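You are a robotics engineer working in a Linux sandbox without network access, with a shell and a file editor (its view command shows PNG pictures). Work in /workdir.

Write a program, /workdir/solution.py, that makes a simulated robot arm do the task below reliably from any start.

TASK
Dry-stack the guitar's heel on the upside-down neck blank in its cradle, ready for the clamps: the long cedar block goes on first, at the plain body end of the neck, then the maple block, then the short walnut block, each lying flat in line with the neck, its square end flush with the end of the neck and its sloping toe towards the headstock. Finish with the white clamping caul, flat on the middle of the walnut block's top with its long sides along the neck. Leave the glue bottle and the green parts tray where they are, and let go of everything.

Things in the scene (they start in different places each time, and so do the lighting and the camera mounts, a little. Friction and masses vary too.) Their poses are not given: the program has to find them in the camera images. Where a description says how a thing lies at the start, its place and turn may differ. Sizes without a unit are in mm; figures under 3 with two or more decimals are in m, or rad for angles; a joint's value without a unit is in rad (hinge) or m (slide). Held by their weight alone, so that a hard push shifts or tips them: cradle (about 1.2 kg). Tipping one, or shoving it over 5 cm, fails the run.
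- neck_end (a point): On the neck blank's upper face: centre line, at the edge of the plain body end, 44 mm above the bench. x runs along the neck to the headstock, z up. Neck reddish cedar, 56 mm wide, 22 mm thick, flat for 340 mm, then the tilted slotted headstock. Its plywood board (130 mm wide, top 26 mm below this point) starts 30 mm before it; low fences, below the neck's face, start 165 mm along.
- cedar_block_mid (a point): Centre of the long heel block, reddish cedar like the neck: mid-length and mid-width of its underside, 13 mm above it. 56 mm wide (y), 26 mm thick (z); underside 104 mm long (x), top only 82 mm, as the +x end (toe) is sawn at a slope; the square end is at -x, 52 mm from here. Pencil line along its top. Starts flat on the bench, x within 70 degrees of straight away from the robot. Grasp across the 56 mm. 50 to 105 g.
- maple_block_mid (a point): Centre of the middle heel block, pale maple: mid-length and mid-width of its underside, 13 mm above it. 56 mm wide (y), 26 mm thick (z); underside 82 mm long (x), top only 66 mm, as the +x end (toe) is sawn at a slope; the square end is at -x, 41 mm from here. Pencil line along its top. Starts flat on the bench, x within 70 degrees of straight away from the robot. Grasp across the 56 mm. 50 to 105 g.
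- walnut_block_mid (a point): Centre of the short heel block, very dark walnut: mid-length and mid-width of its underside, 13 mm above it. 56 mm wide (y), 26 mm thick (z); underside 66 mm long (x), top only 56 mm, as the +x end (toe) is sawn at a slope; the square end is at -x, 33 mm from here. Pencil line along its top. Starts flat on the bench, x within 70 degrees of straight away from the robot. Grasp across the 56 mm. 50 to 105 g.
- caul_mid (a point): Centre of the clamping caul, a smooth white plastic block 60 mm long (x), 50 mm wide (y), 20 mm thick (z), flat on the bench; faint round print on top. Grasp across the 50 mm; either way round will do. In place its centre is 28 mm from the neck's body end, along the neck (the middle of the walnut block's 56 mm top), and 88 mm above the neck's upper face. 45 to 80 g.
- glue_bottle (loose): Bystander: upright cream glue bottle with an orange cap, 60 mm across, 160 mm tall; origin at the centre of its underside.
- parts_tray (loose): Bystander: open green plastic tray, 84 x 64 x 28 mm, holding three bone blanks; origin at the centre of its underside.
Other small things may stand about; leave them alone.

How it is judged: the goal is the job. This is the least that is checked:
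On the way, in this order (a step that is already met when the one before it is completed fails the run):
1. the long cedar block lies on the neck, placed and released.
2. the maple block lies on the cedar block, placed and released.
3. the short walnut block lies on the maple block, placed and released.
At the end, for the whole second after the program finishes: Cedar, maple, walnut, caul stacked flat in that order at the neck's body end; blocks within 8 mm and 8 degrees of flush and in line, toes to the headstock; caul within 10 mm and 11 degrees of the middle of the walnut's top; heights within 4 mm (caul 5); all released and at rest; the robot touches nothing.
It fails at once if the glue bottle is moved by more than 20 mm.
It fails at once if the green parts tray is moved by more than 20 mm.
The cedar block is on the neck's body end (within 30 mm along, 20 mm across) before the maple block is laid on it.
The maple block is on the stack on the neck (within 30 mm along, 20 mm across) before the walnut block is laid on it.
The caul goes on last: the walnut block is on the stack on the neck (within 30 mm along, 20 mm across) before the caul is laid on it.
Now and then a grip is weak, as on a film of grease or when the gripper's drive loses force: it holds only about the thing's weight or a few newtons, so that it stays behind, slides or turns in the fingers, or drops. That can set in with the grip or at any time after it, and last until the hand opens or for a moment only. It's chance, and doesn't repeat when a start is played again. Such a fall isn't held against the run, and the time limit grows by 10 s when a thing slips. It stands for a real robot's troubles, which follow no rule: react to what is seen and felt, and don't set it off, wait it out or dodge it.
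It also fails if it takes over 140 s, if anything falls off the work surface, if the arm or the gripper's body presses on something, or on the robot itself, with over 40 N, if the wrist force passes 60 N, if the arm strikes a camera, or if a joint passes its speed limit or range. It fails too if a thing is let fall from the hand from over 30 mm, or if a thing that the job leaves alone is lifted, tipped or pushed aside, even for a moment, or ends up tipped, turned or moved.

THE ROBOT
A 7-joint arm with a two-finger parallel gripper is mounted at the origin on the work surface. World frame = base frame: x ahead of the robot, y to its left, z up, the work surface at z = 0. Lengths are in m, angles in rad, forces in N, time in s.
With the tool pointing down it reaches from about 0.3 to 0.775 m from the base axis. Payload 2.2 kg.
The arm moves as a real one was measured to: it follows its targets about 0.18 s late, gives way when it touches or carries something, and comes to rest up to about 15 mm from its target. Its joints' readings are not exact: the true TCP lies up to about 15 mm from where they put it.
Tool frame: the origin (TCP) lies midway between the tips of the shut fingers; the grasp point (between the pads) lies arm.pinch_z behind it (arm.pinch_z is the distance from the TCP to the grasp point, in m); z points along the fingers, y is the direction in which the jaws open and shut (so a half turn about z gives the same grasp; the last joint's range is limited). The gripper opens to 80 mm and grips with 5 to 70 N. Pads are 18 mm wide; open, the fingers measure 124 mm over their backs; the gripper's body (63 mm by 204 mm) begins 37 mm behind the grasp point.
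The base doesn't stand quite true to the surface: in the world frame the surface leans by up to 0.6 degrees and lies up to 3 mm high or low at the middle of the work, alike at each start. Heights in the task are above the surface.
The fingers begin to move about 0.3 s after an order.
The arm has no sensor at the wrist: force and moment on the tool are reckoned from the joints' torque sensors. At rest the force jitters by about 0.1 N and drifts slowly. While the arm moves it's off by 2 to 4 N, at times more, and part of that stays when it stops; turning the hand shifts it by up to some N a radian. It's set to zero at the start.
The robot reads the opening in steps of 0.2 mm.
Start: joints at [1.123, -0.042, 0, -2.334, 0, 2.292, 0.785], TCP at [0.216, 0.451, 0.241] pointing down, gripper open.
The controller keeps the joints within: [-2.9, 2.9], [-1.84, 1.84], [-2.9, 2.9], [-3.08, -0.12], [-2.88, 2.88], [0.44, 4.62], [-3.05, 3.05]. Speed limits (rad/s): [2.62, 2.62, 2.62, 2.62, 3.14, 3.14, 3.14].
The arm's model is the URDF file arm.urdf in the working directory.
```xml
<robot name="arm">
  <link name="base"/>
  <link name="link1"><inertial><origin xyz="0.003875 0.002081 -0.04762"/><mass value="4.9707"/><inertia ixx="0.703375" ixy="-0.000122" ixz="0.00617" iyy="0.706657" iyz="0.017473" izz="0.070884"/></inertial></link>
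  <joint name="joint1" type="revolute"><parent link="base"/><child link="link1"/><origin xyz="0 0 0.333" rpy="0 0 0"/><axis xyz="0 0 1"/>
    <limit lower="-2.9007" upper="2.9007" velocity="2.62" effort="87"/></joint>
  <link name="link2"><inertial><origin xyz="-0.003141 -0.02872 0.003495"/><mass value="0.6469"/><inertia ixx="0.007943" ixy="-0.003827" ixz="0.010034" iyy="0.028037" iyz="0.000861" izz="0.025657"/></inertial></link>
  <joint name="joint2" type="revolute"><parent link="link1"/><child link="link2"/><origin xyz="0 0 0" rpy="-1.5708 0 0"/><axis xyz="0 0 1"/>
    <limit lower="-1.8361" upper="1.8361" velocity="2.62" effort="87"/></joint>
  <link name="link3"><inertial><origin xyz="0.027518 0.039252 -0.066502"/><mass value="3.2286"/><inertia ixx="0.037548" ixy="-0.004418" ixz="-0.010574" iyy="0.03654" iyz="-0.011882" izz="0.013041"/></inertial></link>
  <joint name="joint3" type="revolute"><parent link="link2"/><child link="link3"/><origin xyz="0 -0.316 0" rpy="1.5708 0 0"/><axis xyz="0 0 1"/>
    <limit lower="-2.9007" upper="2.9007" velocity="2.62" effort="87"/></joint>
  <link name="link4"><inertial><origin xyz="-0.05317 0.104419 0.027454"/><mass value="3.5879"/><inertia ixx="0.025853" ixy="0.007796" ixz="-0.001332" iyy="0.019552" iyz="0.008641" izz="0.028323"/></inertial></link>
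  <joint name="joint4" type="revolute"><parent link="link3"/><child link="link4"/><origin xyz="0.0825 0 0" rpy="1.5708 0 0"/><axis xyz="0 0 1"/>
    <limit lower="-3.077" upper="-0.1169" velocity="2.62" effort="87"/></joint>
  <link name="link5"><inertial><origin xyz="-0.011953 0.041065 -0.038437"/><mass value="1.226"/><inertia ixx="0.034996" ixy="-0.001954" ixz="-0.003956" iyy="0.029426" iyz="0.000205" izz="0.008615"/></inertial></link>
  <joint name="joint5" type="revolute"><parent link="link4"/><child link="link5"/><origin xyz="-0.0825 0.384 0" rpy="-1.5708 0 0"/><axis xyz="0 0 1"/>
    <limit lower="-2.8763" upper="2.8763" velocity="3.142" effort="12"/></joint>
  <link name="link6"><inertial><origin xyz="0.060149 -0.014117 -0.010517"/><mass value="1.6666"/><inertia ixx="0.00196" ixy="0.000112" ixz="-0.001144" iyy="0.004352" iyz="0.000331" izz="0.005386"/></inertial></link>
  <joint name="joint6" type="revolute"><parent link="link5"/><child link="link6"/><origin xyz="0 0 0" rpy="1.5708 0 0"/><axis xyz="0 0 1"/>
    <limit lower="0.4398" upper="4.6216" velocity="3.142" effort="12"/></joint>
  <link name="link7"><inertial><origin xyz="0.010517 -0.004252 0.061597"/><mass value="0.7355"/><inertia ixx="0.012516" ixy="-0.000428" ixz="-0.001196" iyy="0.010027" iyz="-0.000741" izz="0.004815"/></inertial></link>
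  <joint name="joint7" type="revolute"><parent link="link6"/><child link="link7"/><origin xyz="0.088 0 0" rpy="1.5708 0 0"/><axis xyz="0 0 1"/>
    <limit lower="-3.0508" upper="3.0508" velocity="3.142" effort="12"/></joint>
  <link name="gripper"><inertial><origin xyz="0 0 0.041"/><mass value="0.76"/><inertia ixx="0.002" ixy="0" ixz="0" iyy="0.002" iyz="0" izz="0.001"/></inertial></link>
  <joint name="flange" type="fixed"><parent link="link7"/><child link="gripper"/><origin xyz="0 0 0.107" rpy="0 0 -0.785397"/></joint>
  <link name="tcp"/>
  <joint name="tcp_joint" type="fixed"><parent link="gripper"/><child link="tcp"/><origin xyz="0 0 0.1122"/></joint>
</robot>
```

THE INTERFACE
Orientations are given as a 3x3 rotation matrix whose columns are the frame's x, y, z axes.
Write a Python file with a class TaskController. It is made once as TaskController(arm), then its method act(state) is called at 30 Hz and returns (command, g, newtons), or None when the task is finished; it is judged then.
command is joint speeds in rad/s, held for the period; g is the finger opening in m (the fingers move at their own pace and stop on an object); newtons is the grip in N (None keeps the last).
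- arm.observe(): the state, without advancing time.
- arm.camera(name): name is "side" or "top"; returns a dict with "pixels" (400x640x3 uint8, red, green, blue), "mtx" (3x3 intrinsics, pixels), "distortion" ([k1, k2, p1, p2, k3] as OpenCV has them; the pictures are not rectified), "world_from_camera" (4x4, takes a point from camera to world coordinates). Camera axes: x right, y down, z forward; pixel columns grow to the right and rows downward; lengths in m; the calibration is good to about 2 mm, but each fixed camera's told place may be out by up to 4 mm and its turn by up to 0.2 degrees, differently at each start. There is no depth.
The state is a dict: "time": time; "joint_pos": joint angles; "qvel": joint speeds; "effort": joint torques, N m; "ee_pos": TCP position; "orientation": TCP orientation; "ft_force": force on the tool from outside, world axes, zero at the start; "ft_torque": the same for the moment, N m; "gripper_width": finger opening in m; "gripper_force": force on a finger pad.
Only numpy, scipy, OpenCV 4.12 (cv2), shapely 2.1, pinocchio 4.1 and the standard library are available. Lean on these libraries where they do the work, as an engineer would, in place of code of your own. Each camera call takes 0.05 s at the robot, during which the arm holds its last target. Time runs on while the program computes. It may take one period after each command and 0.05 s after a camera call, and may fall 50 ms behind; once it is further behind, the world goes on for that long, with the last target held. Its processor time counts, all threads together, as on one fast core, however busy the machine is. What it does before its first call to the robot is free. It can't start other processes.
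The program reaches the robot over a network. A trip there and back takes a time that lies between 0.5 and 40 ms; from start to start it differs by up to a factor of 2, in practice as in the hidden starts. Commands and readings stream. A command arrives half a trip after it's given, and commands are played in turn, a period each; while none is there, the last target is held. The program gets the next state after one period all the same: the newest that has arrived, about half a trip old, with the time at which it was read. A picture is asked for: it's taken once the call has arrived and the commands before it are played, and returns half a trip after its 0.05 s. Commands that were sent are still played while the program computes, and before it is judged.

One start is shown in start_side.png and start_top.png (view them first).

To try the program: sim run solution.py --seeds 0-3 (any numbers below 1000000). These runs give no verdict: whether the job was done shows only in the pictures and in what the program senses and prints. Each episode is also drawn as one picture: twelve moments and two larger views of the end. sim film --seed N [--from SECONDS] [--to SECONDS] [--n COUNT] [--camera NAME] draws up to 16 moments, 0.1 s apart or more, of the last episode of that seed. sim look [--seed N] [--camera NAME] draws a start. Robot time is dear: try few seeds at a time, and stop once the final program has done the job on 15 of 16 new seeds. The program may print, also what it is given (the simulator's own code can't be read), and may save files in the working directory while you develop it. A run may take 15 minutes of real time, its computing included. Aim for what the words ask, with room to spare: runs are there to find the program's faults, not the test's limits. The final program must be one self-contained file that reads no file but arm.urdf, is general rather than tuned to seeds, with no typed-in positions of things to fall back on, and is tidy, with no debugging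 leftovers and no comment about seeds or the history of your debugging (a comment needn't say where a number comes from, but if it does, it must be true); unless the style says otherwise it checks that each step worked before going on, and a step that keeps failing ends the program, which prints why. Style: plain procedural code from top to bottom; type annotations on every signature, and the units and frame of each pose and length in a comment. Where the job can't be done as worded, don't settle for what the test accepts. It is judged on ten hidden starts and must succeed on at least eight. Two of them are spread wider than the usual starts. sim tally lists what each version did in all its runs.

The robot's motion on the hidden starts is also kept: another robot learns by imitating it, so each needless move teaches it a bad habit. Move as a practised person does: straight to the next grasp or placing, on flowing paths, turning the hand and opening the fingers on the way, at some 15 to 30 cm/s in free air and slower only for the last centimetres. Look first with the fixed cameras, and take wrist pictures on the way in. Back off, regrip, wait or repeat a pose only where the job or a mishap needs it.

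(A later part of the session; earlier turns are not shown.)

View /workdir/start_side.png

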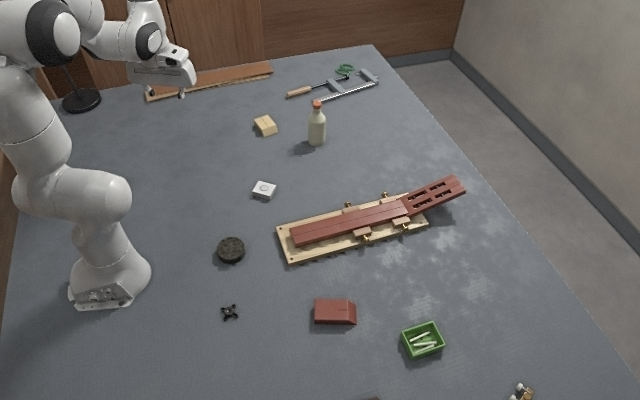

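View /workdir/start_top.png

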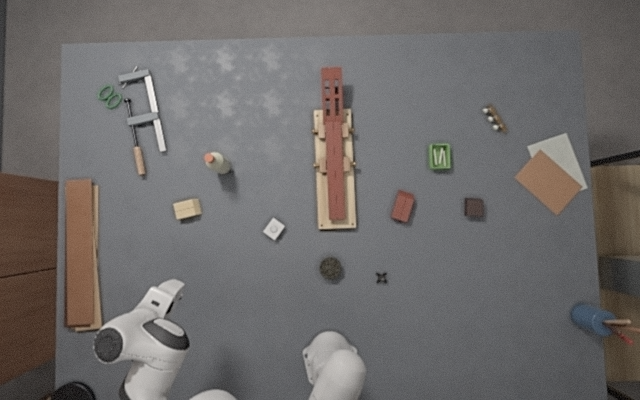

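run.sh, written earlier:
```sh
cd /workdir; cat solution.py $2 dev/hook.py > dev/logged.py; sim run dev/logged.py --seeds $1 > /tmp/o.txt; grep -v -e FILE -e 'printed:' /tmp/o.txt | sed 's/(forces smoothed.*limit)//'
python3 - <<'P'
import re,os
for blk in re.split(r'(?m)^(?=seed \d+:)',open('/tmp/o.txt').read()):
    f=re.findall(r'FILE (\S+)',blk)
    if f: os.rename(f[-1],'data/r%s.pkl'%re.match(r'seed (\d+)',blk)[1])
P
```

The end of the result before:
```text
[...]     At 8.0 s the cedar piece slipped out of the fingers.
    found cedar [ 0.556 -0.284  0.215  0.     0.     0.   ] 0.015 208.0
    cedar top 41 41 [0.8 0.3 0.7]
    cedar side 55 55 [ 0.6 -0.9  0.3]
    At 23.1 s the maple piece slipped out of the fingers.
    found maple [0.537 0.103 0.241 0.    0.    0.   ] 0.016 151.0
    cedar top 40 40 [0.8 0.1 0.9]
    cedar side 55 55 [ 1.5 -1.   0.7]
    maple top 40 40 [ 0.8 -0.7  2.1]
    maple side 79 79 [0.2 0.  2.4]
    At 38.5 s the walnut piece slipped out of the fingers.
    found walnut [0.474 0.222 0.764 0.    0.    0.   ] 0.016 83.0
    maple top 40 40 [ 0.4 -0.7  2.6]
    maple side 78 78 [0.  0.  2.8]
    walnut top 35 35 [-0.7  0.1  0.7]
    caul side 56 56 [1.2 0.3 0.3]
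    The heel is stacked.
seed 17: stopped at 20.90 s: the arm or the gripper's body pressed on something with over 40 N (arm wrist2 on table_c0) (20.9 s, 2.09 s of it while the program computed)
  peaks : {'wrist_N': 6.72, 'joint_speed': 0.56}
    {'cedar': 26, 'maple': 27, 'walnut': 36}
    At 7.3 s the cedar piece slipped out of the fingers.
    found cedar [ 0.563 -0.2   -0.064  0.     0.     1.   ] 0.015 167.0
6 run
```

```bash
cd /workdir; sim film --seed 17 --from 13 --to 20.9 --n 8; sim film --seed 14 --from 14 --to 22.1 --n 8; cp "$(ls -t pics/*.png | sed -n 1p)" /tmp/a.png; cp "$(ls -t pics/*.png | sed -n 2p)" /tmp/b.png; OMP_NUM_THREADS=1 python3 dev/rv.py '[12,15]'; python3 - <<'E'
import sys;sys.path.append('dev')
from c import *
for s in(12,13,15,16):
    sh,log,ev=L(f'r{s}');print(s,[(round(l[0]['time'],1),round(l[0]['gripper_force'])) for l in log if l[5][:5]=='carry' and .5<l[0]['gripper_force']<30][::3])
E
```

View /tmp/b.png

View /tmp/a.png

View /workdir/pics/z.png

```text
picture: /workdir/pics/part_0_17.png
picture: /workdir/pics/part_1_14.png
12 found cedar [ 0.41 -0.39 -1.06  0.    0.    0.  ] 0.016 231.0
12 found cedar [ 0.48 -0.19 -0.78  0.    0.    0.  ] 0.016 186.0
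12 found maple [0.46 0.15 2.66 0.   0.   1.  ] 0.016 52.0
15 found cedar [ 0.56  0.1  -0.21  0.    0.    0.  ] 0.015 134.0
15 found maple [ 0.56 -0.3   0.56  0.    0.    0.  ] 0.015 187.0
15 found walnut [ 0.6  -0.07  0.44 -0.28  0.08  0.  ] 0.026 86.0
12 [(5.9, 30), (6.0, 5), (6.1, 4), (6.2, 4)]
13 [(35.0, 18), (35.1, 10), (35.2, 10), (35.3, 10), (35.4, 10), (35.5, 10), (35.6, 10), (35.7, 10), (35.8, 10), (35.9, 10), (36.0, 10), (36.1, 10), (50.5, 7), (50.6, 2), (50.7, 2), (57.9, 13), (58.0, 2), (58.1, 2), (58.2, 2)]
15 []
16 []
```

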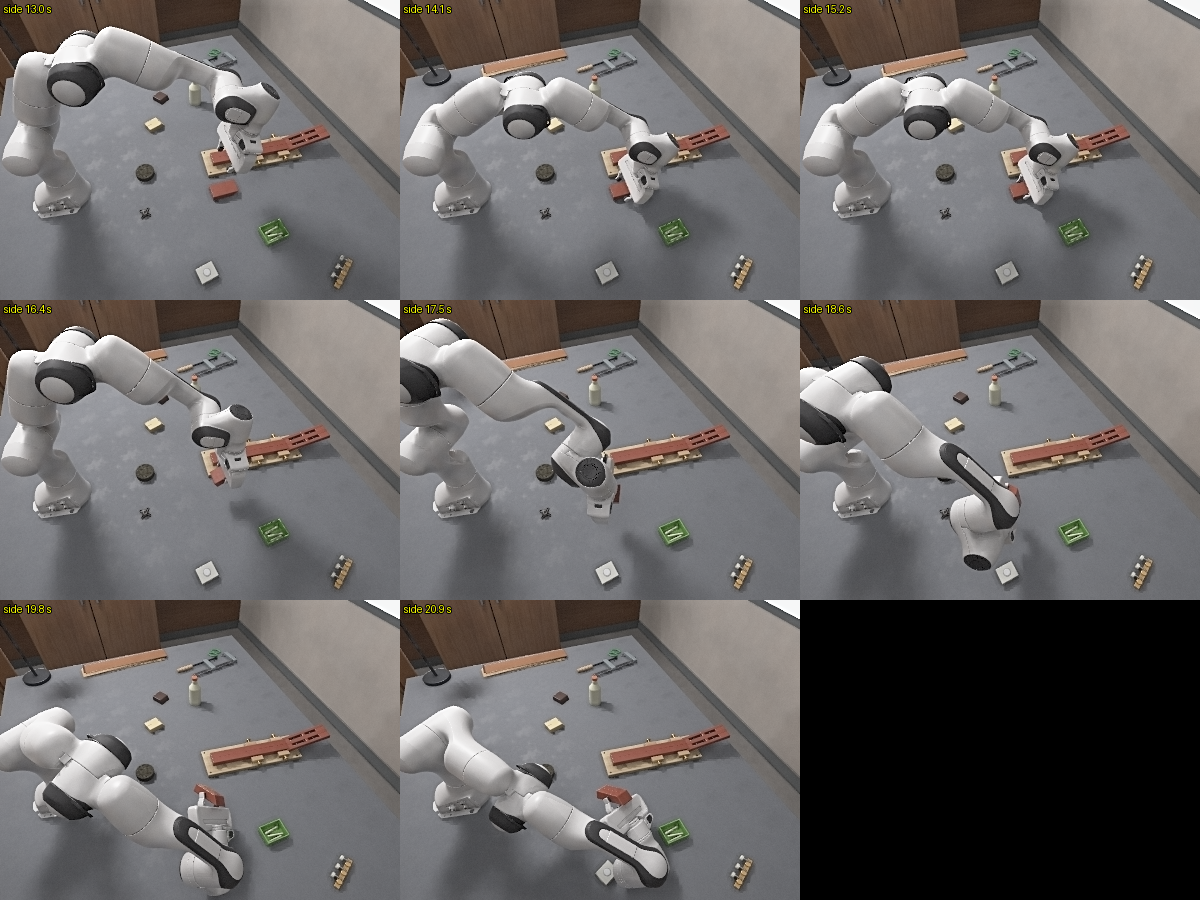

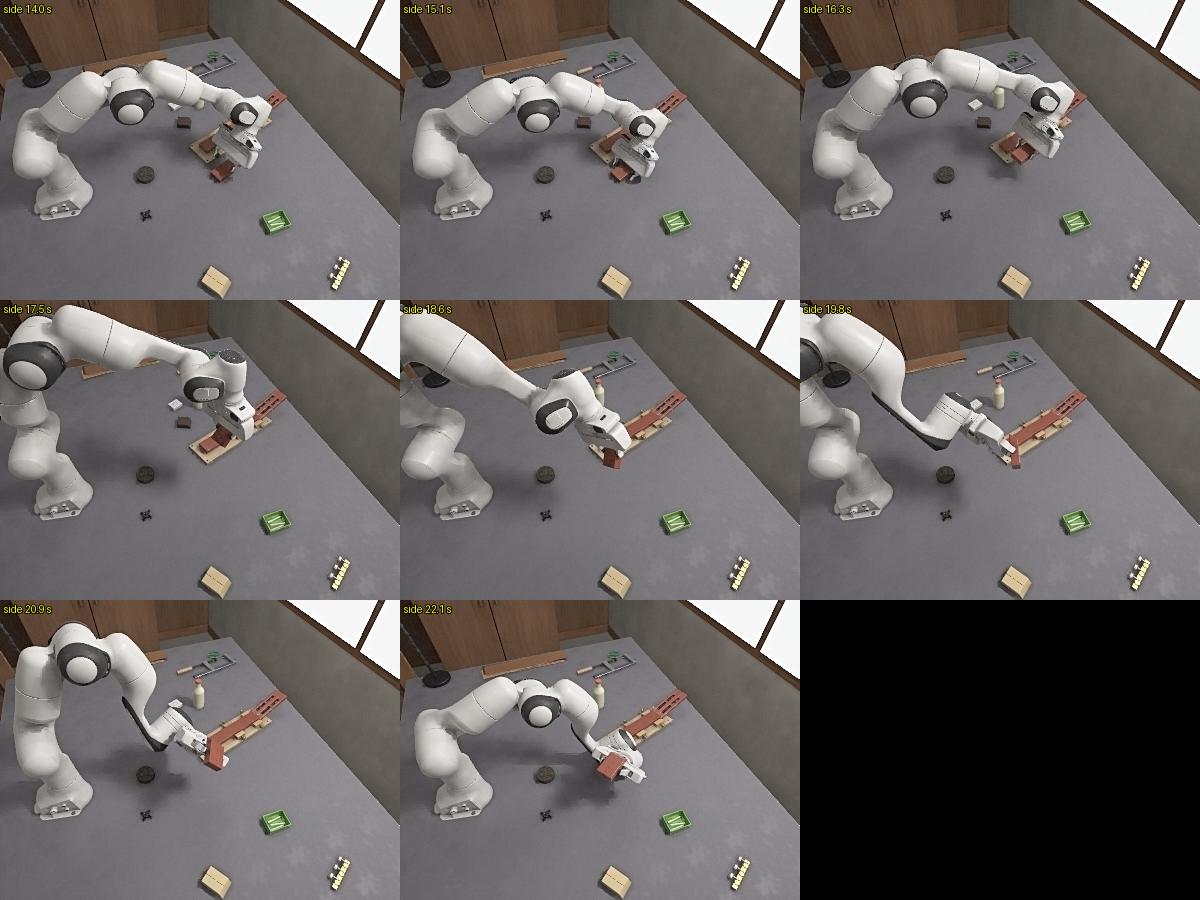

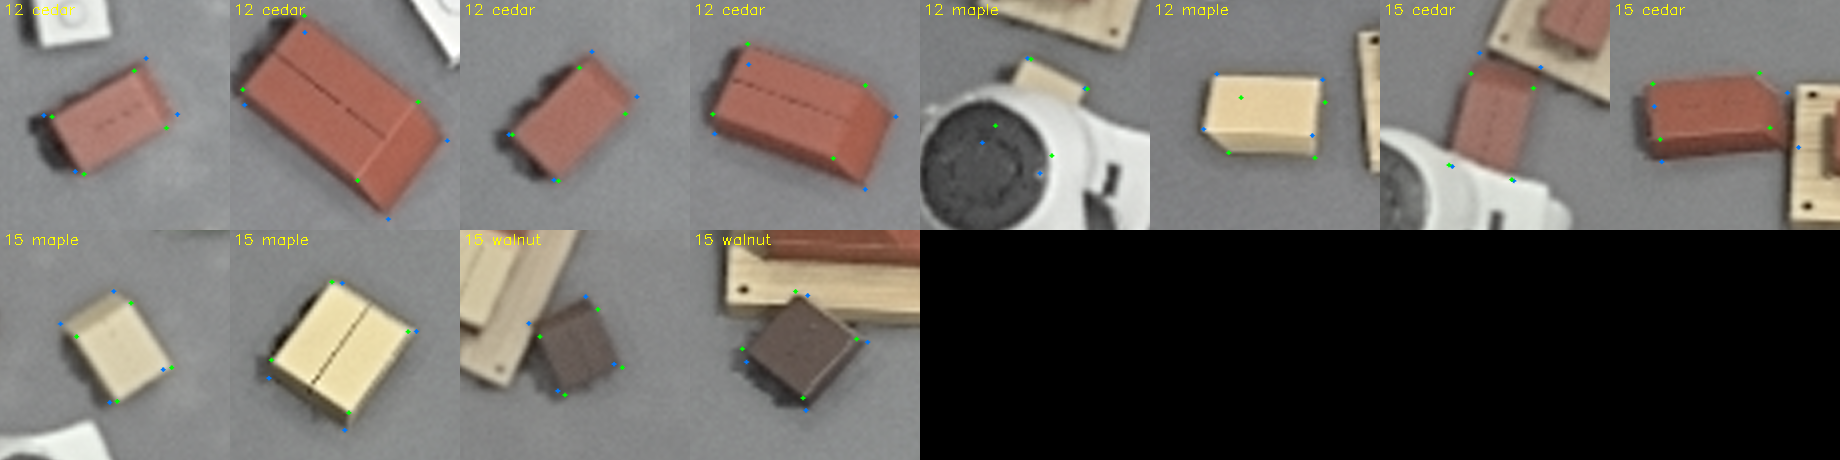

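```bash
cd /workdir; export OMP_NUM_THREADS=1; python3 - <<'E'
import sys;sys.path.append('dev')
from ed import *
rep("    hold[1 if robot.grasp.span == width else 0] = hold[5] = 0\n","    hold[1 if robot.grasp.span == width else 0] = 0\n    hold[5] -= wrap(hold[5], np.pi)\n")
rep("    load = [0, 0,","""    if np.hypot(*place[4:]) > 1.1:
        raise Mishap(f"the {name} piece is held at an angle that it can't be put down from")
    load = [0, 0,""")
fn('overturned','')
fn('destinations','''
def free_place(scene: Scene, name: str) -> Array:
    """A frame on a free part of the bench near the piece, its x pointing away from the base."""
    polar = grid(np.linspace(0.48, 0.56, 3), np.linspace(-0.7, 0.9, 21))  # m and rad from the base
    spots = np.c_[polar[:, :1] * np.c_[np.cos(polar[:, 1]), np.sin(polar[:, 1])], polar[:, 1]]
    room = cdist(spots[:, :2], obstacles(scene, name)[:, :2]).min(1, initial=0.14)
    away = np.linalg.norm((spots - scene.mean[SLOT[name]])[:, :2], axis=1)
    return spot_frames(scene.mean, spots[np.argmax(20 * room - away)], np.eye(4))


def next_moves(scene: Scene, name: str) -> list[tuple[list[Array], float, bool]]:
    """What may be done next with a piece, the most useful first.

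    Each move has the frames that the piece may be put in, the best pitch (rad) of the hand in
    the piece's frame, and whether it seats the piece. A block that has tumbled is righted a
    quarter turn at a time, the hand leaning one way to pick it and the other way to place it.
    If it faces the wrong way for that, it is first turned round on a free part of the bench.
    """
    under, _, _, thick = PIECES[name]
    slope, seat = toe_rise(frame_of(scene, name)), seat_frame(scene, name)
    if abs(slope) < 0.9:
        turned = [seat @ make_frame([0, 0, 0], yaw=np.pi)] if name == "caul" else []
        return [([seat, *turned], slope / 2, True)]
    free = free_place(scene, name)
    if abs(slope) < 2.0:
        sign = np.sign(slope)
        standing = make_frame([0, 0, under / 2], pitch=-sign * np.pi / 2, yaw=np.pi * (sign > 0))
        return [([seat], sign * np.pi / 4, True), ([free @ standing], slope, False)]
    on_end = [free @ make_frame([0, 0, under / 2], pitch=-np.pi / 2, yaw=yaw)
              for yaw in (-1.8, -1.4, 1.4, 1.8)]
    return [(on_end, 3 * np.pi / 4, False),
            ([free @ make_frame([0, 0, thick / 2], roll=np.pi)], np.pi, False)]
''')
rep('''return [([seat], sign * np.pi / 4, True), ([free @ standing], slope, False)]''','''flat = make_frame([0, 0, thick / 2], yaw=np.pi * (sign < 0))
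        return [([seat], sign * np.pi / 4, True), ([free @ flat], sign * np.pi / 4, False),
                ([free @ standing], slope, False)]''')
rep("def grasp_options(name: str, slope: float) ->","def grasp_options(name: str, slope: float, ideal: float) ->")
rep('''Best is upright and square over the centre of mass. Failing that the hand
    opens less, shifts aside, leans, grips the ends, grips higher up, or comes in askew.''','''Best is square over the centre of mass at the ideal pitch (rad). Failing that
    the hand opens less, shifts aside, leans, grips the ends, grips higher up, or comes askew.''')
rep('''    ideal, leans = slope / 2, np.array([0, -0.2, 0.2, -0.42, 0.42])
    if abs(slope) > 0.9:  # a quarter turn is shared between picking and placing
        ideal = 3 * np.pi / 4 if abs(slope) > 2.0 else np.sign(slope) * np.pi / 4
''','''    leans = np.array([0, -0.2, 0.2, -0.42, 0.42])
    if abs(slope) > 0.9:
''')
rep('''def plan_grasp(robot: Robot, scene: Scene, name: str) -> Grasp:
    """The best grasp that clears the neighbours, both where the piece is and where it goes."""
    frame, goals, balls = frame_of(scene, name), destinations(scene, name), obstacles(scene, name)
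''','''def plan_grasp(robot: Robot, scene: Scene, name: str, goals: list[Array], ideal: float,
               seats: bool) -> Grasp | None:
    """The best grasp for one of next_moves that is in reach and clears the neighbours."""
    frame, balls = frame_of(scene, name), obstacles(scene, name)
''')
rep("grasp_options(name, toe_rise(frame))","grasp_options(name, toe_rise(frame), ideal)")
rep("Grasp(pick, span, opening, goal)","Grasp(pick, span, opening, goal, seats)")
rep('''    if choice is None:
        raise JobError(f"the hand can't get at the {name} piece from any clear direction")
''','')
rep('''    robot.grasp = plan_grasp(robot, scene, name)
''','''    for move in next_moves(scene, name):
        if grasp := plan_grasp(robot, scene, name, *move):
            robot.grasp = grasp
            break
    else:
        raise JobError(f"the hand can't get at the {name} piece from any clear direction")
''')
rep("once it is put down\n","once it is put down\n    seats: bool        # whether that is its seat on the stack\n")
rep("if not overturned(scene, name):","if robot.grasp.seats:")
rep("            halfway = overturned(scene, name)\n","");rep("if halfway:","if not robot.grasp.seats:")
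rep('''    region = near * [1, 1, 0] + grid([-0.07, 0, 0.07], [-0.08, 0, 0.08], [0.03])  # m, world
    yield from follow(robot, scene, plan_lookout(robot, scene, scene.first, region))
    views = [look(robot, scene, "top", 3), look(robot, scene, "side")]
    done = list(PIECES).index(name)
    relocate(scene, views, name, near, robot.state["joint_pos"])
''','''    for _ in range(3):
        region = near * [1, 1, 0] + grid([-0.08, 0, 0.08], [-0.08, 0, 0.08], [0.03])  # m, world
        yield from follow(robot, scene, plan_lookout(robot, scene, scene.first, region))
        views = [look(robot, scene, "top", 3), look(robot, scene, "side")]
        score = relocate(scene, views, name, near, robot.state["joint_pos"])
        if score < 2 * LEAST_SCORE:
            near = robot.stance[:3]  # it may lie under the hand
        elif len(clear_views(robot, scene, views, name)) < len(views):
            near = frame_of(scene, name)[:3, 3]
        else:
            break
    else:
        raise JobError(f"the {name} piece is lost from sight")
    done = list(PIECES).index(name)
''')
rep('''    if scores.max() < LEAST_SCORE:
        raise JobError(f"the {name} piece is lost from sight")
''','')
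rep('''    if abs(frame[2, 1]) > 0.85:
        raise JobError(f"the {name} piece has fallen on its side, and the hand can't right it")
''','''    return float(scores.max())
''')
rep("near: Array, reading: Array) -> None:","near: Array, reading: Array) -> float:")
rep("reading holds the joints' readings (rad).\n","reading holds the joints' readings (rad).\n    Gives back the score of the best fit.\n")
rep('''    slope, seat = toe_rise''','''    if abs(frame_of(scene, name)[2, 1]) > 0.85:
        raise JobError(f"the {name} piece has fallen on its side, and the hand can't right it")
    slope, seat = toe_rise''')
rep('''    hold[3] += np.clip''','''    hold[3] += np.clip''')
E
python3 - <<'E'
s=open('/workdir/dev/op.py').read()
a=s.index(";o+=cycle(r,sc,n)\n");b=s.index("          o=np.array(o)")
s=s[:a]+'''
            for k in range(5):
                o+=cycle(r,sc,n)
                if r.grasp.seats:break
                o+=[chk(r,sc,S.plan_lookout(r,sc,sc.first,r.stance[:3]*[1,1,0]+S.grid([-.08,0,.08],[-.08,0,.08],[.03])),None)]
'''+s[b:].replace("print(s,flip,'speed","print(s,flip,len(o),'speed")
open('/workdir/dev/op.py','w').write(s.replace("(None,list(S.PIECES)[s%3])","(list(S.PIECES)[s%3],)"))
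E
time python3 dev/op.py
sed -i 's/_rn.randint(24,36)/dict(cedar=26,maple=25,walnut=999)[n]/' dev/drop.py;  for s in 12 14 17; do bash dev/run.sh $s dev/drop.py | grep -v -e drawn -e glance; done
```

```text
0 cedar 11 speed 0.59 range 0.26 gap 0.096 
1 maple 14 speed 0.58 range 0.30 gap 0.059 
2 walnut 11 speed 0.64 range 0.38 gap 0.073 
3 cedar 11 speed 0.65 range 0.35 gap 0.053 
4 maple 11 speed 0.56 range 0.63 gap 0.063 
5 walnut 11 speed 0.65 range 0.29 gap 0.040 
6 cedar 14 speed 0.63 range 0.48 gap 0.096 
7 maple 11 speed 0.65 range 0.56 gap 0.063 
8 walnut 11 speed 0.60 range 0.33 gap 0.102 
9 cedar 11 speed 0.54 range 0.24 gap 0.096 
10 maple 11 speed 0.62 range 0.35 gap 0.102 
11 walnut 11 speed 0.57 range 0.20 gap 0.087 
12 cedar 11 speed 0.65 range 0.24 gap 0.096 
13 maple 11 speed 0.51 range 0.53 gap 0.057 
14 walnut 11 speed 0.47 range 0.40 gap 0.026 
15 cedar 11 speed 0.56 range 0.57 gap 0.094 
seed 12: ran (98.48 s, 9.65 s of it while the program computed)
  peaks : {'wrist_N': 8.46, 'joint_speed': 0.57}
    {'cedar': 26, 'maple': 25, 'walnut': 999}
    At 7.5 s the cedar piece slipped out of the fingers.
    found cedar [ 0.479 -0.229 -0.87   0.     0.     0.   ] 0.016 197.0
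    touch cedar [0.5 0.  0.4]
    cedar top 36 36 [-0.7  1.7  1.9]
    cedar side 40 41 [-1.1 -1.5  0.4]
    At 22.6 s the maple piece slipped out of the fingers.
    found maple [0.477 0.156 2.645 0.    0.    1.   ] 0.016 135.0
    cedar top 37 37 [0.5 2.2 2.3]
    cedar side 44 44 [-0.1 -1.2  0.9]
    At 31.9 s the maple piece slipped out of the fingers.
    found maple [0.478 0.158 2.636 0.    0.    1.   ] 0.016 137.0
    cedar top 38 38 [0.2 2.  1.9]
    cedar side 46 46 [-0.5 -0.2  4. ]
    touch maple [0.6 0.  0.5]
    found maple [0.403 0.264 0.578 0.    0.    1.   ] 0.017 132.0
    cedar top 38 38 [-0.1  2.6  2. ]
    cedar side 44 44 [ 2.2 -1.   1.3]
    touch maple [0.8 0.8 0.8]
    found maple [ 0.405  0.266 -1.224  0.     0.     4.   ] 0.045 95.0
    cedar top 37 37 [0.6 2.1 2. ]
    cedar side 44 44 [-0.5 -1.4  1.4]
    touch maple [0.3 0.4 3.9]
    maple top 40 40 [-5.4 -1.1 -0.4]
    maple side 68 68 [-5.9  0.9  3.3]
    At 71.8 s the maple piece lies 6 mm and 1 degrees off its seat.
    found maple [ 0.594  0.115 -0.275  0.     0.     0.   ] 0.086 139.0
    touch maple [ 0.   0.2 -0.3]
    maple top 44 44 [ 0.6 -1.5  0.3]
    maple side 69 69 [ 0.2 -0.7  2. ]
    touch walnut [ 0.5  0.6 -1.5]
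    walnut top 35 36 [ 0.1  1.2 -1.1]
    walnut side 48 48 [0.2 0.1 0.4]
    touch caul [0.7 0.2 0.6]
    caul side 46 46 [-1.9 -0.1  3.1]
    The heel is stacked.
1 run
seed 14: ran (67.39 s, 4.29 s of it while the program computed)
  peaks : {'wrist_N': 6.58, 'joint_speed': 0.63}
    {'cedar': 26, 'maple': 25, 'walnut': 999}
    At 7.0 s the cedar piece slipped out of the fingers.
    found cedar [ 0.608 -0.105  0.247  0.     0.     1.   ] 0.015 170.0
    touch cedar [ 0.8 -0.2 -1.2]
    found cedar [ 0.523 -0.209 -2.203  0.     0.     4.   ] 0.052 120.0
    touch cedar [ 0.5 -0.1 -0.1]
    cedar top 40 40 [ 2.  1. -1.]
    cedar side 49 49 [ 0.4 -2.1 -0.7]
    At 40.7 s the maple piece slipped out of the fingers.
    found maple [ 0.47  -0.349 -0.666  0.     0.     0.   ] 0.014 201.0
    cedar top 38 38 [1.3 1.4 0.3]
    cedar side 51 51 [ 0.4 -0.5  0. ]
    touch maple [-0.2 -0.3 -1.4]
    maple top 45 45 [-0.2  0.1  0. ]
    maple side 72 72 [-0.4 -0.7  0. ]
    touch walnut [ 0.4  0.3 -3.7]
    walnut top 29 29 [-2.  -0.1 -0.9]
    walnut side 52 52 [ 0.5 -0.3 -0.7]
    touch caul [0.7 0.3 0.3]
    caul side 56 56 [ 0.5 -0.  -1. ]
    The heel is stacked.
1 run
seed 17: ran (52.25 s, 3.27 s of it while the program computed)
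  peaks : {'wrist_N': 6.01, 'joint_speed': 0.38}
    {'cedar': 26, 'maple': 25, 'walnut': 999}
    At 7.2 s the cedar piece slipped out of the fingers.
    found cedar [ 0.572 -0.147 -0.119  0.009  0.325  0.   ] 0.024 159.0
    touch cedar [ 0.2 -1.   0.2]
    cedar top 40 40 [ 1.3 -0.4  0.6]
    cedar side 63 63 [ 2.1 -2.3 -0.3]
    At 23.4 s the maple piece slipped out of the fingers.
    found maple [0.48  0.128 0.13  0.    0.    0.   ] 0.017 155.0
    cedar top 40 40 [ 0.9 -0.4  0.4]
    cedar side 62 62 [ 2.5 -2.4 -0.3]
    touch maple [-0.4 -0.  -0.7]
    maple top 42 42 [0.  0.  0.3]
    maple side 79 79 [ 0.  -0.2 -0.7]
    touch walnut [ 0.8 -0.1 -1.9]
    walnut top 35 35 [ 0.7 -0.8  0. ]
    walnut side 52 52 [ 1.6 -0.  -0.4]
    touch caul [0.8 0.1 0.6]
    caul side 54 54 [ 0.1  0.3 -0.7]
    The heel is stacked.
1 run

real	0m44.048s
user	0m43.388s
sys	0m0.269s
```

```bash
cd /workdir; sed -i '/#DBG/d' solution.py; awk 'length>100{print NR": "$0}' solution.py; sed -n 1,175p solution.py
```

```bash
cd /workdir; sed -n '/^# -* moving/,$p' solution.py; grep -c '^$' solution.py; wc solution.py
```

```text
770:     solids += [transform(frame_of(scene, name), corners(name)) for name in PIECES if name != without]
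980:     possible = (needed - 2 * gap < FULL_OPENING - 0.009) & ((abs(slope) < 0.9) | (options[:, 6] == 0))
1423:     survey(scene, look(robot, scene, "top", 4), look(robot, scene, "side"), robot.state["joint_pos"])
"""Dry-stack a guitar heel on the neck blank: cedar, maple, walnut, then the caul.

The fixed cameras find the neck and the pieces by fitting their edges. They also see two
dark marks on the wrist, and one Kalman filter ties things, cameras and arm together.
Each piece is gripped, carried, set down by touch and checked before the next is gripped.

Units are m, rad, s and N, and px in pictures. The frame is the world (base) frame unless
a comment says otherwise. Three kinds of pose are used:
  frame   4x4 matrix, world from body, translation in m
  spot    (x, y, yaw) in m, m, rad, world frame, of a thing that lies level
  stance  (x, y, z, yaw, pitch, roll) in m and rad, world frame, of the hand's grasp point;
          with pitch and roll 0 the fingers point straight down
"""
from collections.abc import Callable, Generator
from contextlib import suppress
from dataclasses import dataclass, field
from itertools import product
from operator import itemgetter
from typing import Any

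import cv2
import numpy as np
import pinocchio as pin
from scipy.interpolate import BSpline
from scipy.ndimage import gaussian_filter1d
from scipy.spatial.distance import cdist
from scipy.spatial.transform import Rotation

Array = np.ndarray
Command = tuple[Array, float, float]  # joint speeds in rad/s, opening in m, grip in N
Steps = Generator[Command, None, Any]

cv2.setNumThreads(1)

# ---------------------------------------------------------------- the job

# In stacking order: length of the underside, length of the top, width, thickness, in m.
# A piece's own frame is at mid-height over the middle of its underside, x towards the toe.
PIECES = {
    "cedar": (0.104, 0.082, 0.056, 0.026),
    "maple": (0.082, 0.066, 0.056, 0.026),
    "walnut": (0.066, 0.056, 0.056, 0.026),
    "caul": (0.060, 0.060, 0.050, 0.020),
}
# Where each piece's centre belongs: (x, z) in m, in the frame of the neck's end.
SEATS = {"cedar": (0.052, 0.013), "maple": (0.041, 0.039),
         "walnut": (0.033, 0.065), "caul": (0.028, 0.088)}
PIECE_WEIGHT = 0.7     # N, about
NECK_TOP = 0.044       # m above the bench
TRAY_TOP = 0.028       # m above the bench
SLACK = 0.005          # m that a placed piece may lie off its seat
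TURN_SLACK = 0.095     # rad that it may be out of line
TRIES = 5              # for each piece
LEAST_SCORE = 12.0     # px of sure edge that a view must show of a piece
REACH = (0.27, 0.80)   # m from the base axis: where things are looked for

# Corners 0-3 of a wedge go round its underside, corners 4-7 round its top.
FACES = np.array([[3, 2, 1, 0], [4, 5, 6, 7], [0, 1, 5, 4],
                  [1, 2, 6, 5], [2, 3, 7, 6], [3, 0, 4, 7]])
# Nine points spread over a face, as weights of its corners.
FACE_POINTS = np.array([[u * v, (1 - u) * v, (1 - u) * (1 - v), u * (1 - v)]
                        for u in (0.15, 0.5, 0.85) for v in (0.15, 0.5, 0.85)])
# Each edge: its two corners, then the two faces that meet there.
EDGES = np.array([sorted(set(FACES[a]) & set(FACES[b])) + [a, b]
                  for a in range(6) for b in range(a) if set(FACES[a]) & set(FACES[b])])
# Rotations that lay a piece on its underside, its top, either side and its square end.
LIES = Rotation.from_euler("xy", [[0, 0], [180, 0], [90, 0], [-90, 0], [0, -90]],
                           degrees=True).as_matrix()
MAP_CELL, MAP_SIZE = 0.002, 900  # m and cells across: a height map centred on the base
# Upper edges of the neck and its board: end points in m, in the frame of the neck's end.
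NECK_EDGES = np.array(
    [[[0, -0.028, 0], [0, 0.028, 0]]]
    + [[[-0.03, 0, -0.026], [-0.03, y, -0.026]] for y in (-0.065, 0.065)]
    + [[[x, y, 0], [x + 0.08, y, 0]] for x in (0, 0.08, 0.16, 0.24) for y in (-0.028, 0.028)]
    + [[[x, y, -0.026], [x + 0.09, y, -0.026]] for x in (-0.03, 0.06) for y in (-0.065, 0.065)])

# ---------------------------------------------------------------- the robot

MODEL = pin.buildModelFromUrdf("arm.urdf")
MODEL.gravity.setZero()  # the servo bears the arm's own weight
DATA = MODEL.createData()
TCP = MODEL.getFrameId("tcp")
PERIOD = 1 / 30  # s

# Calibration of this cell, fitted to pictures of it; the filter refines it in every run.
JOINT_OFFSETS = np.array([-1.8, 7.5, 5.2, -6.8, 21.5, -9.0, -1.0]) * 1e-3  # rad, true - read
BENCH_PLANE = np.array([0.003, -0.007, 0.001])  # height in m at BENCH_MIDDLE, slopes along x and y
BENCH_MIDDLE = np.array([0.5, 0.0])      # m, world
# The marks: the rim of the dark disc on top of the wrist (m, frame of link 6) and the
# middle of the dark button above the hand (m, tool frame).
RIM = np.array([[0.0888 + 0.0338 * np.cos(a), 0.0723 - 0.0077 * np.cos(a), 0.0329 * np.sin(a)]
                for a in np.linspace(0, 2 * np.pi, 24, endpoint=False)])
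BUTTON = np.array([0.0, 0.0582, -0.1518])

# The servo, as fitted to logged motion: springs and dampers at the joints and at the tool.
JOINT_SPRING = np.array([40, 30, 50, 25, 35, 25, 10])           # N m / rad
JOINT_DAMPER = np.array([4.2, 5.9, 5.0, 5.0, 3.0, 2.1, 1.1])    # N m s / rad
TOOL_SPRING = np.repeat([330, 20.5], 3)                         # N / m, N m / rad
TOOL_DAMPER = np.repeat([30.5, 2.7], 3)                         # N s / m, N m s / rad
FRICTION = np.array([0.65, 0.95, 0.9, 0.98, 0.85, 0.64, 0.52])  # N m
LOAD = np.array([-0.35, -0.98, 0.0, 0.9, 0.0, 0.14, 0.0])       # N m
SERVO_DELAY = 0.097                                             # s
JOINT_SPEED = 0.75 * MODEL.velocityLimit                        # rad/s, the most commanded

FREE_SPEED = 0.30   # m/s
TURN_SPEED = 1.5    # rad/s
ACCELERATION = 0.8  # m/s^2
TOUCH_SPEED = 0.03  # m/s
GRIP = 40.0         # N
FULL_OPENING = 0.08  # m
PAD_HEIGHT = 0.0145  # m from a piece's underside up to the grasp point

# Layout of the filter's state: joint offsets (rad), each camera's shift and turn (m, rad,
# world), the bench plane, then the spots of the neck's end and of the pieces.
SLOT = {"joints": slice(0, 7), "top": slice(7, 13), "side": slice(13, 19),
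        "bench": slice(19, 22)}
SLOT |= {name: slice(22 + 3 * i, 25 + 3 * i) for i, name in enumerate(["neck", *PIECES])}
SPOT_SPREAD = np.array([0.03, 0.03, 0.3])  # m, m, rad: doubt about a spot not yet measured
CAMERAS = ("top", "side")
UP = np.array([0, 0, 1, 0, 0, 0])       # picks a stance's height
UPRIGHT = np.array([1, 1, 1, 1, 0, 0])  # takes the lean out of a stance


@dataclass
class View:
    """A picture with its calibration as told."""
    name: str
    rgb: Array         # colours, scaled so that the bench's are 1
    mtx: Array         # intrinsics, px
    distortion: Array
    frame: Array       # world from camera
    foreign: dict[str, Array] = field(default_factory=dict)  # kept by foreign_colour


@dataclass
class Scene:
    """What is believed about the cell and the things in it."""
    mean: Array        # the filter's state, see SLOT
    cov: Array
    # How each thing rests: a frame relative to its spot on the bench (height and tilt).
    rest: dict[str, Array] = field(default_factory=dict)
    # Things to leave alone, as spheres (x, y, z, radius) in m, world.
    clutter: Array = field(default_factory=lambda: np.zeros((0, 4)))
    # The bench's colour in each camera.
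    grey: dict[str, Array] = field(default_factory=dict)
    # The first views, and the pieces' frames in them.
    first: list[View] = field(default_factory=list)
    origin: dict[str, Array] = field(default_factory=dict)


@dataclass
class Grasp:
    """How a piece is to be gripped, and where it is to go."""
    stance: Array
    span: float        # m: the piece's size between the pads
    opening: float     # m: the opening to come in with
    goal: Array        # the piece's frame once it is put down
    seats: bool        # whether that is its seat on the stack


@dataclass
class Robot:
    """The arm, its newest readings and what it has been told to do."""
    arm: Any
    state: dict
    stance: Array      # where the hand is meant to be
    offsets: Array     # joint offsets in use, rad; they follow the filter's while moving
    target: Array      # the servo's joint target, rad
    wanted: list[tuple[float, Array]]  # recent times (s) and joint readings (rad) aimed for
    rub: Array = field(default_factory=lambda: np.zeros(7))    # share of friction made up for
    trim: Array = field(default_factory=lambda: np.zeros(7))   # integral feedback, rad
    opening: float = FULL_OPENING  # m
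    grasp: Grasp | None = None     # the one under way
    holding: str | None = None
```

```text
# ---------------------------------------------------------------- moving

def stance_at(robot: Robot, joints: Array) -> Array:
    """The hand's stance at these joint angles (rad)."""
    frame = tool_frame(joints) @ make_frame([0, 0, -robot.arm.pinch_z], roll=np.pi)
    return frame_stance(frame, np.pi / 4 + joints[0] - joints[6])


def hand_stance(robot: Robot, scene: Scene) -> Array:
    """The stance that the hand really has."""
    return stance_at(robot, robot.state["joint_pos"] + scene.mean[SLOT["joints"]])


def step(robot: Robot, stance: Array, feedback: bool = True) -> Steps:
    """Steer for the stance for one period. Without feedback the arm stays soft, for contact."""
    now = robot.state["time"]
    times, aims = zip(*robot.wanted)
    newest = solve_joints(stance, robot.arm.pinch_z, aims[-1] + robot.offsets) - robot.offsets
    # Working one period behind gives speed and acceleration as central differences.
    aim = aims[-1]
    speed = (newest - aims[-2]) / (2 * PERIOD)
    acceleration = np.clip((newest - 2 * aim + aims[-2]) / PERIOD ** 2, -6, 6) * feedback
    due = [np.interp(now - PERIOD - SERVO_DELAY, times, column) for column in np.transpose(aims)]
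    error = (due - robot.state["joint_pos"]) * feedback
    robot.trim = np.clip(robot.trim + 1.5 * PERIOD * error, -0.04, 0.04)
    # Lead the target by as much as the servo's springs need to drive the wanted motion.
    slope = jacobian(aim)
    spring = np.diag(JOINT_SPRING) + slope.T * TOOL_SPRING @ slope
    damper = np.diag(JOINT_DAMPER) + slope.T * TOOL_DAMPER @ slope
    robot.rub += 0.6 * (np.tanh((speed + 0.02 * acceleration + 1.5 * error) / 0.015) - robot.rub)
    torque = (pin.rnea(MODEL, DATA, aim, speed, acceleration) + damper @ speed
              + FRICTION * robot.rub + LOAD + slope[2] * (PIECE_WEIGHT if robot.holding else 0))
    target = aim + np.linalg.solve(spring, torque) + robot.trim + 0.4 * error
    target = np.clip(target, MODEL.lowerPositionLimit + 0.05, MODEL.upperPositionLimit - 0.05)
    command = np.clip((target - robot.target) / PERIOD, -JOINT_SPEED, JOINT_SPEED)
    robot.target = robot.target + command * PERIOD
    robot.stance, robot.wanted = stance, robot.wanted[-8:] + [(now, newest)]
    yield command, robot.opening, GRIP


def check_hold(robot: Robot) -> None:
    """Raise a mishap if the fingers have lost the piece that they should hold."""
    if robot.holding and robot.state["gripper_width"] < robot.grasp.span - 0.004:
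        raise Mishap(f"the {robot.holding} piece slipped out of the fingers")


def follow(robot: Robot, scene: Scene, stances: Array) -> Steps:
    """Pass through the stances, one a period; brake if the hand hits or loses something."""
    usual = robot.state["ft_force"].copy()
    for i, stance in enumerate(stances):
        robot.offsets += 0.08 * (scene.mean[SLOT["joints"]] - robot.offsets)
        if not robot.holding and i > len(stances) // 3:
            robot.opening = robot.grasp.opening
        yield from step(robot, stance)
        usual += 0.03 * (robot.state["ft_force"] - usual)
        try:
            check_hold(robot)
            if np.linalg.norm(robot.state["ft_force"] - usual) > 15:
                raise Mishap("the hand ran into something")
        except Mishap:
            for ahead in i + np.cumsum(np.linspace(0.85, 0, 7)):
                yield from step(robot, np.array([np.interp(ahead, range(len(stances)), column)
                                                 for column in stances.T]), feedback=False)
            raise


def settle(robot: Robot, scene: Scene) -> Steps:
    """Let the hand catch up with its stance."""
    for _ in range(20):
        yield from step(robot, robot.stance)
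        if (np.linalg.norm((hand_stance(robot, scene) - robot.stance)[:3]) < 0.0025
                and np.abs(robot.state["qvel"]).max() < 0.06):
            return


def look(robot: Robot, scene: Scene, camera: str, count: int = 1) -> View:
    """Take so many pictures with a camera and make one view of them."""
    return make_view(scene, camera, [robot.arm.camera(camera) for _ in range(count)])


def calibrate(robot: Robot, scene: Scene) -> None:
    """With the arm at rest, look at the wrist with both cameras."""
    for camera in CAMERAS:
        before = robot.arm.observe()["joint_pos"]
        view = look(robot, scene, camera)
        note_wrist(scene, view, (before + robot.arm.observe()["joint_pos"]) / 2)


# ---------------------------------------------------------------- the steps of the job

def plan_reach(robot: Robot, scene: Scene, name: str) -> Array:
    """Choose a piece's grasp and give the stances, one a period, that lead to it."""
    for move in next_moves(scene, name):
        if grasp := plan_grasp(robot, scene, name, *move):
            robot.grasp = grasp
            break
    else:
        raise JobError(f"the hand can't get at the {name} piece from any clear direction")
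    path = plan_path(robot.stance, robot.grasp.stance, hand_boxes(robot.grasp.opening),
                     obstacles(scene))
    return pace(path, 0.0)


def hold_of(robot: Robot, scene: Scene, name: str) -> Array:
    """The hand's stance in the frame of a piece (m, rad), as the piece was last seen."""
    hand = stance_frame(hand_stance(robot, scene))
    return frame_stance(np.linalg.inv(frame_of(scene, name)) @ hand, 0.0)


def grip(robot: Robot, scene: Scene, name: str) -> Steps:
    """Close the fingers, calibrating while they start, and check that they hold the piece."""
    if np.linalg.norm((hand_stance(robot, scene) - robot.stance)[:3]) > 0.007:
        raise Mishap(f"the fingers didn't get down beside the {name} piece")
    slack = 0.003 + 0.03 * abs(wrap(hold_of(robot, scene, name)[3], np.pi / 2))  # m
    for _ in range(2):
        robot.opening = robot.grasp.span - 0.02
        began = robot.arm.observe()["time"]
        yield from step(robot, robot.stance)
        calibrate(robot, scene)
        firm, closed = 0, False
        while robot.state["time"] < began + 1.0:
            yield from step(robot, robot.stance, feedback=False)
            closed = abs(robot.state["gripper_width"] - robot.grasp.span) < slack
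            firm = firm + 1 if closed and robot.state["gripper_force"] > GRIP / 2 else 0
            if firm == 2:
                robot.holding = name
                return
        if not closed:
            break
        print(f"The grip on the {name} piece is weak.")
        yield from open_fingers(robot)
    raise Mishap(f"the fingers didn't close firmly on the {name} piece")


def carry(robot: Robot, scene: Scene, name: str) -> Steps:
    """Carry the piece to over its seat; give back the seating stance and the stances left."""
    under, _, width, thick = PIECES[name]
    # The jaws have centred the piece and squared it, as far as their opening says.
    hold = hold_of(robot, scene, name)
    hold[1 if robot.grasp.span == width else 0] = 0
    hold[5] -= wrap(hold[5], np.pi)
    skew = wrap(hold[3], np.pi / 2)
    left = max(robot.state["gripper_width"] - robot.grasp.span - 0.0006, 0) / 0.022  # rad
    hold[3] += np.clip(skew, -left, left) - skew
    goal = robot.grasp.goal
    if robot.grasp.seats:  # the latest calibration has shifted the seat a little
        goal[:3, 3] = seat_frame(scene, name)[:3, 3]
    place = frame_stance(goal @ stance_frame(hold), middle_yaw(goal[:2, 3]))
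    if np.hypot(*place[4:]) > 1.1:
        raise Mishap(f"the {name} piece is held at an angle that it can't be put down from")
    load = [0, 0, -hold[2], under / 2 + np.hypot(*hold[:2]), robot.grasp.span / 2, thick / 2]
    boxes = np.vstack([hand_boxes(robot.grasp.span), load])
    path = plan_path(robot.stance, place + 0.005 * UP, boxes, obstacles(scene, name))
    stances = pace(path, TOUCH_SPEED)
    airborne = np.flatnonzero(np.linalg.norm((stances - place)[:, :3], axis=1) > 0.04)[-1]
    yield from follow(robot, scene, stances[:airborne])
    return place, stances[airborne:]


def touch_down(robot: Robot, scene: Scene, stances: Array, due: float, lowest: float) -> Steps:
    """Follow the stances and go on downwards, until something bears the held piece.

    That is due when the hand's world z is due (m); it goes no lower than lowest (m).
    """
    forces = [robot.state["ft_force"][2]]
    ahead = list(stances)
    pressed = 0
    while pressed < 2:
        check_hold(robot)
        if robot.stance[2] < lowest:
            raise Mishap(f"the {robot.holding} piece met nothing to rest on")
        height = hand_stance(robot, scene)[2] - due
        stance = ahead.pop(0) if ahead else robot.stance - TOUCH_SPEED * PERIOD * UP
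        yield from step(robot, stance, feedback=height > 0.002)
        forces.append(robot.state["ft_force"][2])
        # An early touch, of a piece that has slid in the fingers, has to be a clear one.
        enough = 2.5 if height < 0.004 else 6.0  # N
        pressed = pressed + 1 if forces[-1] - np.median(forces[-30:]) > enough else 0


def set_down(robot: Robot, scene: Scene, name: str, place: Array, stances: Array) -> Steps:
    """Lower the piece along the stances until the stack bears it, and let go."""
    yield from touch_down(robot, scene, stances, place[2], place[2] - 0.02)
    robot.holding = None
    robot.opening = robot.grasp.opening = FULL_OPENING
    eased = robot.stance + (hand_stance(robot, scene) - robot.stance) * UP * 0.7
    for stance in np.linspace(robot.stance, eased, 4):
        yield from step(robot, stance, feedback=False)
    calibrate(robot, scene)
    yield from open_fingers(robot)
    assume_frame(scene, name, robot.grasp.goal)


def plan_lookout(robot: Robot, scene: Scene, views: list[View], points: Array) -> Array:
    """Stances, one a period, to the nearest place that leaves the cameras a view of the points."""
    moves = grid(np.linspace(-0.24, 0, 4), np.linspace(-0.16, 0.8, 13), [0, 0.06])  # m, world
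    moves[:, 2] += max(0.24 - robot.stance[2], 0)
    for move in moves[np.argsort(np.linalg.norm(moves, axis=1))]:
        goal = np.r_[robot.stance[:3] + move, robot.stance[3], 0, 0]
        goal[3] += middle_yaw(goal[:2]) - middle_yaw(robot.stance[:2])
        if 0.34 < np.linalg.norm(goal[:2]) < 0.7 and goal[0] > 0.1:
            joints = solve_joints(goal, robot.arm.pinch_z, robot.wanted[-1][1])
            if all(in_sight(scene, view, joints, points) for view in views):
                path = plan_path(robot.stance, goal, hand_boxes(FULL_OPENING), obstacles(scene))
                return pace(path, 0.0)
    raise JobError("the arm can't get out of the cameras' way")


def clear_views(robot: Robot, scene: Scene, views: list[View], name: str) -> list[View]:
    """The views in which the arm, where it is now, doesn't hide the piece."""
    points = transform(frame_of(scene, name), corners(name))
    return [view for view in views if in_sight(scene, view, robot.state["joint_pos"], points)]


def check_seated(scene: Scene, views: list[View], name: str) -> None:
    """Raise a mishap if the views don't show the piece flush and in line on its seat."""
    if not views:
        return
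    seat, heading = seat_frame(scene, name), scene.mean[SLOT["neck"]][2]
    yaws = heading + grid(np.arange(2 if name == "caul" else 4) * np.pi / 2, [-0.1, 0, 0.1]).sum(1)
    rest = make_frame([0, 0, NECK_TOP + SEATS[name][1]])
    errors = []
    for view in views:
        fits = search(scene.mean, view, name, rest, seat[:2, 3], 0.009, yaws, 2)
        # The edges beneath the piece make rival fits, so these have to win clearly.
        score, spot = refine(scene.mean, view, name, rest, np.r_[seat[:2, 3], heading])
        if fits[0][0] > 1.15 * score:
            score, spot = fits[0]
        turn = wrap(spot[2] - heading, np.pi if name == "caul" else 2 * np.pi)
        errors.append(np.r_[(spot[:2] - seat[:2, 3]) @ seat[:2, :2], turn])
        if score < LEAST_SCORE:
            raise Mishap(f"the {name} piece is not to be seen on its seat")
    along, across, turn = np.abs(np.mean(errors, axis=0))
    if np.hypot(along, across) > SLACK or turn > TURN_SLACK:
        raise Mishap(f"the {name} piece lies {np.hypot(along, across) * 1000:.0f} mm and "
                     f"{np.degrees(turn):.0f} degrees off its seat")


def move_on(robot: Robot, scene: Scene, name: str, following: str | None) -> Steps:
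    """Go from a placed piece to the grasp of the following one; give back views of the first.

    The pictures are taken at the last point of the way where the arm doesn't hide the piece.
    """
    points = transform(frame_of(scene, name), corners(name))
    if following:
        stances = plan_reach(robot, scene, following)
        joints, last, clear = robot.wanted[-1][1], 0, []
        for i in range(len(stances), 0, -3)[::-1]:
            joints = solve_joints(stances[i - 1], robot.arm.pinch_z, joints)
            seeing = [view.name for view in scene.first if in_sight(scene, view, joints, points)]
            if seeing:
                last, clear = i, seeing
        if clear:
            last += round(SERVO_DELAY / PERIOD)
            yield from follow(robot, scene, stances[:last])
            if last < len(stances):
                views = [look(robot, scene, clear[-1])]
                yield from follow(robot, scene, stances[last:])
                return views
            return [look(robot, scene, camera) for camera in clear]
    yield from follow(robot, scene, plan_lookout(robot, scene, scene.first[1:], points))
    views = [look(robot, scene, "side")]
    if following:
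        yield from follow(robot, scene, plan_reach(robot, scene, following))
    return views


def open_fingers(robot: Robot) -> Steps:
    """Open the fingers, and wait until they are clear of any piece."""
    robot.holding, robot.opening = None, robot.grasp.opening
    began = robot.state["time"]
    while robot.state["gripper_width"] < robot.grasp.span + 0.006:
        if robot.state["time"] > began + 3:
            raise JobError("the fingers don't open")
        yield from step(robot, robot.stance, feedback=False)


def recover(robot: Robot, scene: Scene, name: str) -> Steps:
    """After a mishap, get clear and look again; give back how many pieces are in their places."""
    near = (stance_frame(robot.stance) if robot.holding else frame_of(scene, name))[:3, 3]
    if robot.holding and robot.state["gripper_width"] > robot.grasp.span - 0.004:
        with suppress(Mishap):
            yield from touch_down(robot, scene, np.zeros((0, 6)), PAD_HEIGHT, -0.01)
    robot.trim = np.zeros(7)
    yield from open_fingers(robot)
    for _ in range(3):
        region = near * [1, 1, 0] + grid([-0.08, 0, 0.08], [-0.08, 0, 0.08], [0.03])  # m, world
        yield from follow(robot, scene, plan_lookout(robot, scene, scene.first, region))
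        views = [look(robot, scene, "top", 3), look(robot, scene, "side")]
        score = relocate(scene, views, name, near, robot.state["joint_pos"])
        if score < 2 * LEAST_SCORE:
            near = robot.stance[:3]  # it may lie under the hand
        elif len(clear_views(robot, scene, views, name)) < len(views):
            near = frame_of(scene, name)[:3, 3]
        else:
            break
    else:
        raise JobError(f"the {name} piece is lost from sight")
    done = list(PIECES).index(name)
    offset = np.linalg.inv(seat_frame(scene, name)) @ frame_of(scene, name)
    lined_up = abs(offset[0, 0]) if name == "caul" else offset[0, 0]
    if np.linalg.norm(offset[:3, 3]) < SLACK and min(lined_up, offset[2, 2]) > np.cos(TURN_SLACK):
        return done + 1
    if done and offset[2, 3] < -0.005:  # it fell off the stack, and may have knocked it
        beneath = list(PIECES)[done - 1]
        try:
            check_seated(scene, clear_views(robot, scene, views, beneath), beneath)
        except Mishap as mishap:
            print(f"Also, {mishap}.")
            relocate(scene, views, beneath, frame_of(scene, beneath)[:3, 3],
                     robot.state["joint_pos"])
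            return done - 1
    return done


def do_job(robot: Robot) -> Steps:
    """The whole job: look, then stack the pieces in turn."""
    scene = new_scene()
    survey(scene, look(robot, scene, "top", 4), look(robot, scene, "side"), robot.state["joint_pos"])
    robot.stance = stance_at(robot, robot.target)
    order = [*PIECES, None]
    mishaps = dict.fromkeys(PIECES, 0)
    done, at_grasp = 0, False
    while name := order[done]:
        try:
            if not at_grasp:
                yield from follow(robot, scene, plan_reach(robot, scene, name))
            yield from settle(robot, scene)
            yield from grip(robot, scene, name)
            place, descent = yield from carry(robot, scene, name)
            yield from set_down(robot, scene, name, place, descent)
            if not robot.grasp.seats:
                done, at_grasp = (yield from recover(robot, scene, name)), False
                continue
            views = yield from move_on(robot, scene, name, order[done + 1])
            check_seated(scene, views, name)
            done, at_grasp = done + 1, True
        except Mishap as mishap:
            print(f"At {robot.state['time']:.1f} s {mishap}.")
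            mishaps[name] += 1
            if mishaps[name] == TRIES:
                raise JobError(f"the {name} piece isn't in place after {TRIES} tries") from mishap
            done, at_grasp = (yield from recover(robot, scene, name)), False
    print("The heel is stacked.")


class TaskController:
    """Hands each state to the job and each of the job's commands to the arm."""

    def __init__(self, arm: Any) -> None:
        state = arm.observe()
        joints = np.array(state["joint_pos"])
        self.robot = Robot(arm, state, stance=np.zeros(6), offsets=np.zeros(7),
                           target=joints, wanted=[(state["time"], joints)] * 2)
        self.job = do_job(self.robot)

    def act(self, state: dict) -> Command | None:
        self.robot.state = state
        try:
            return next(self.job, None)
        except JobError as error:
            print(f"Stopping: {error}.")
            return None
248
 1467  9816 74094 solution.py
```

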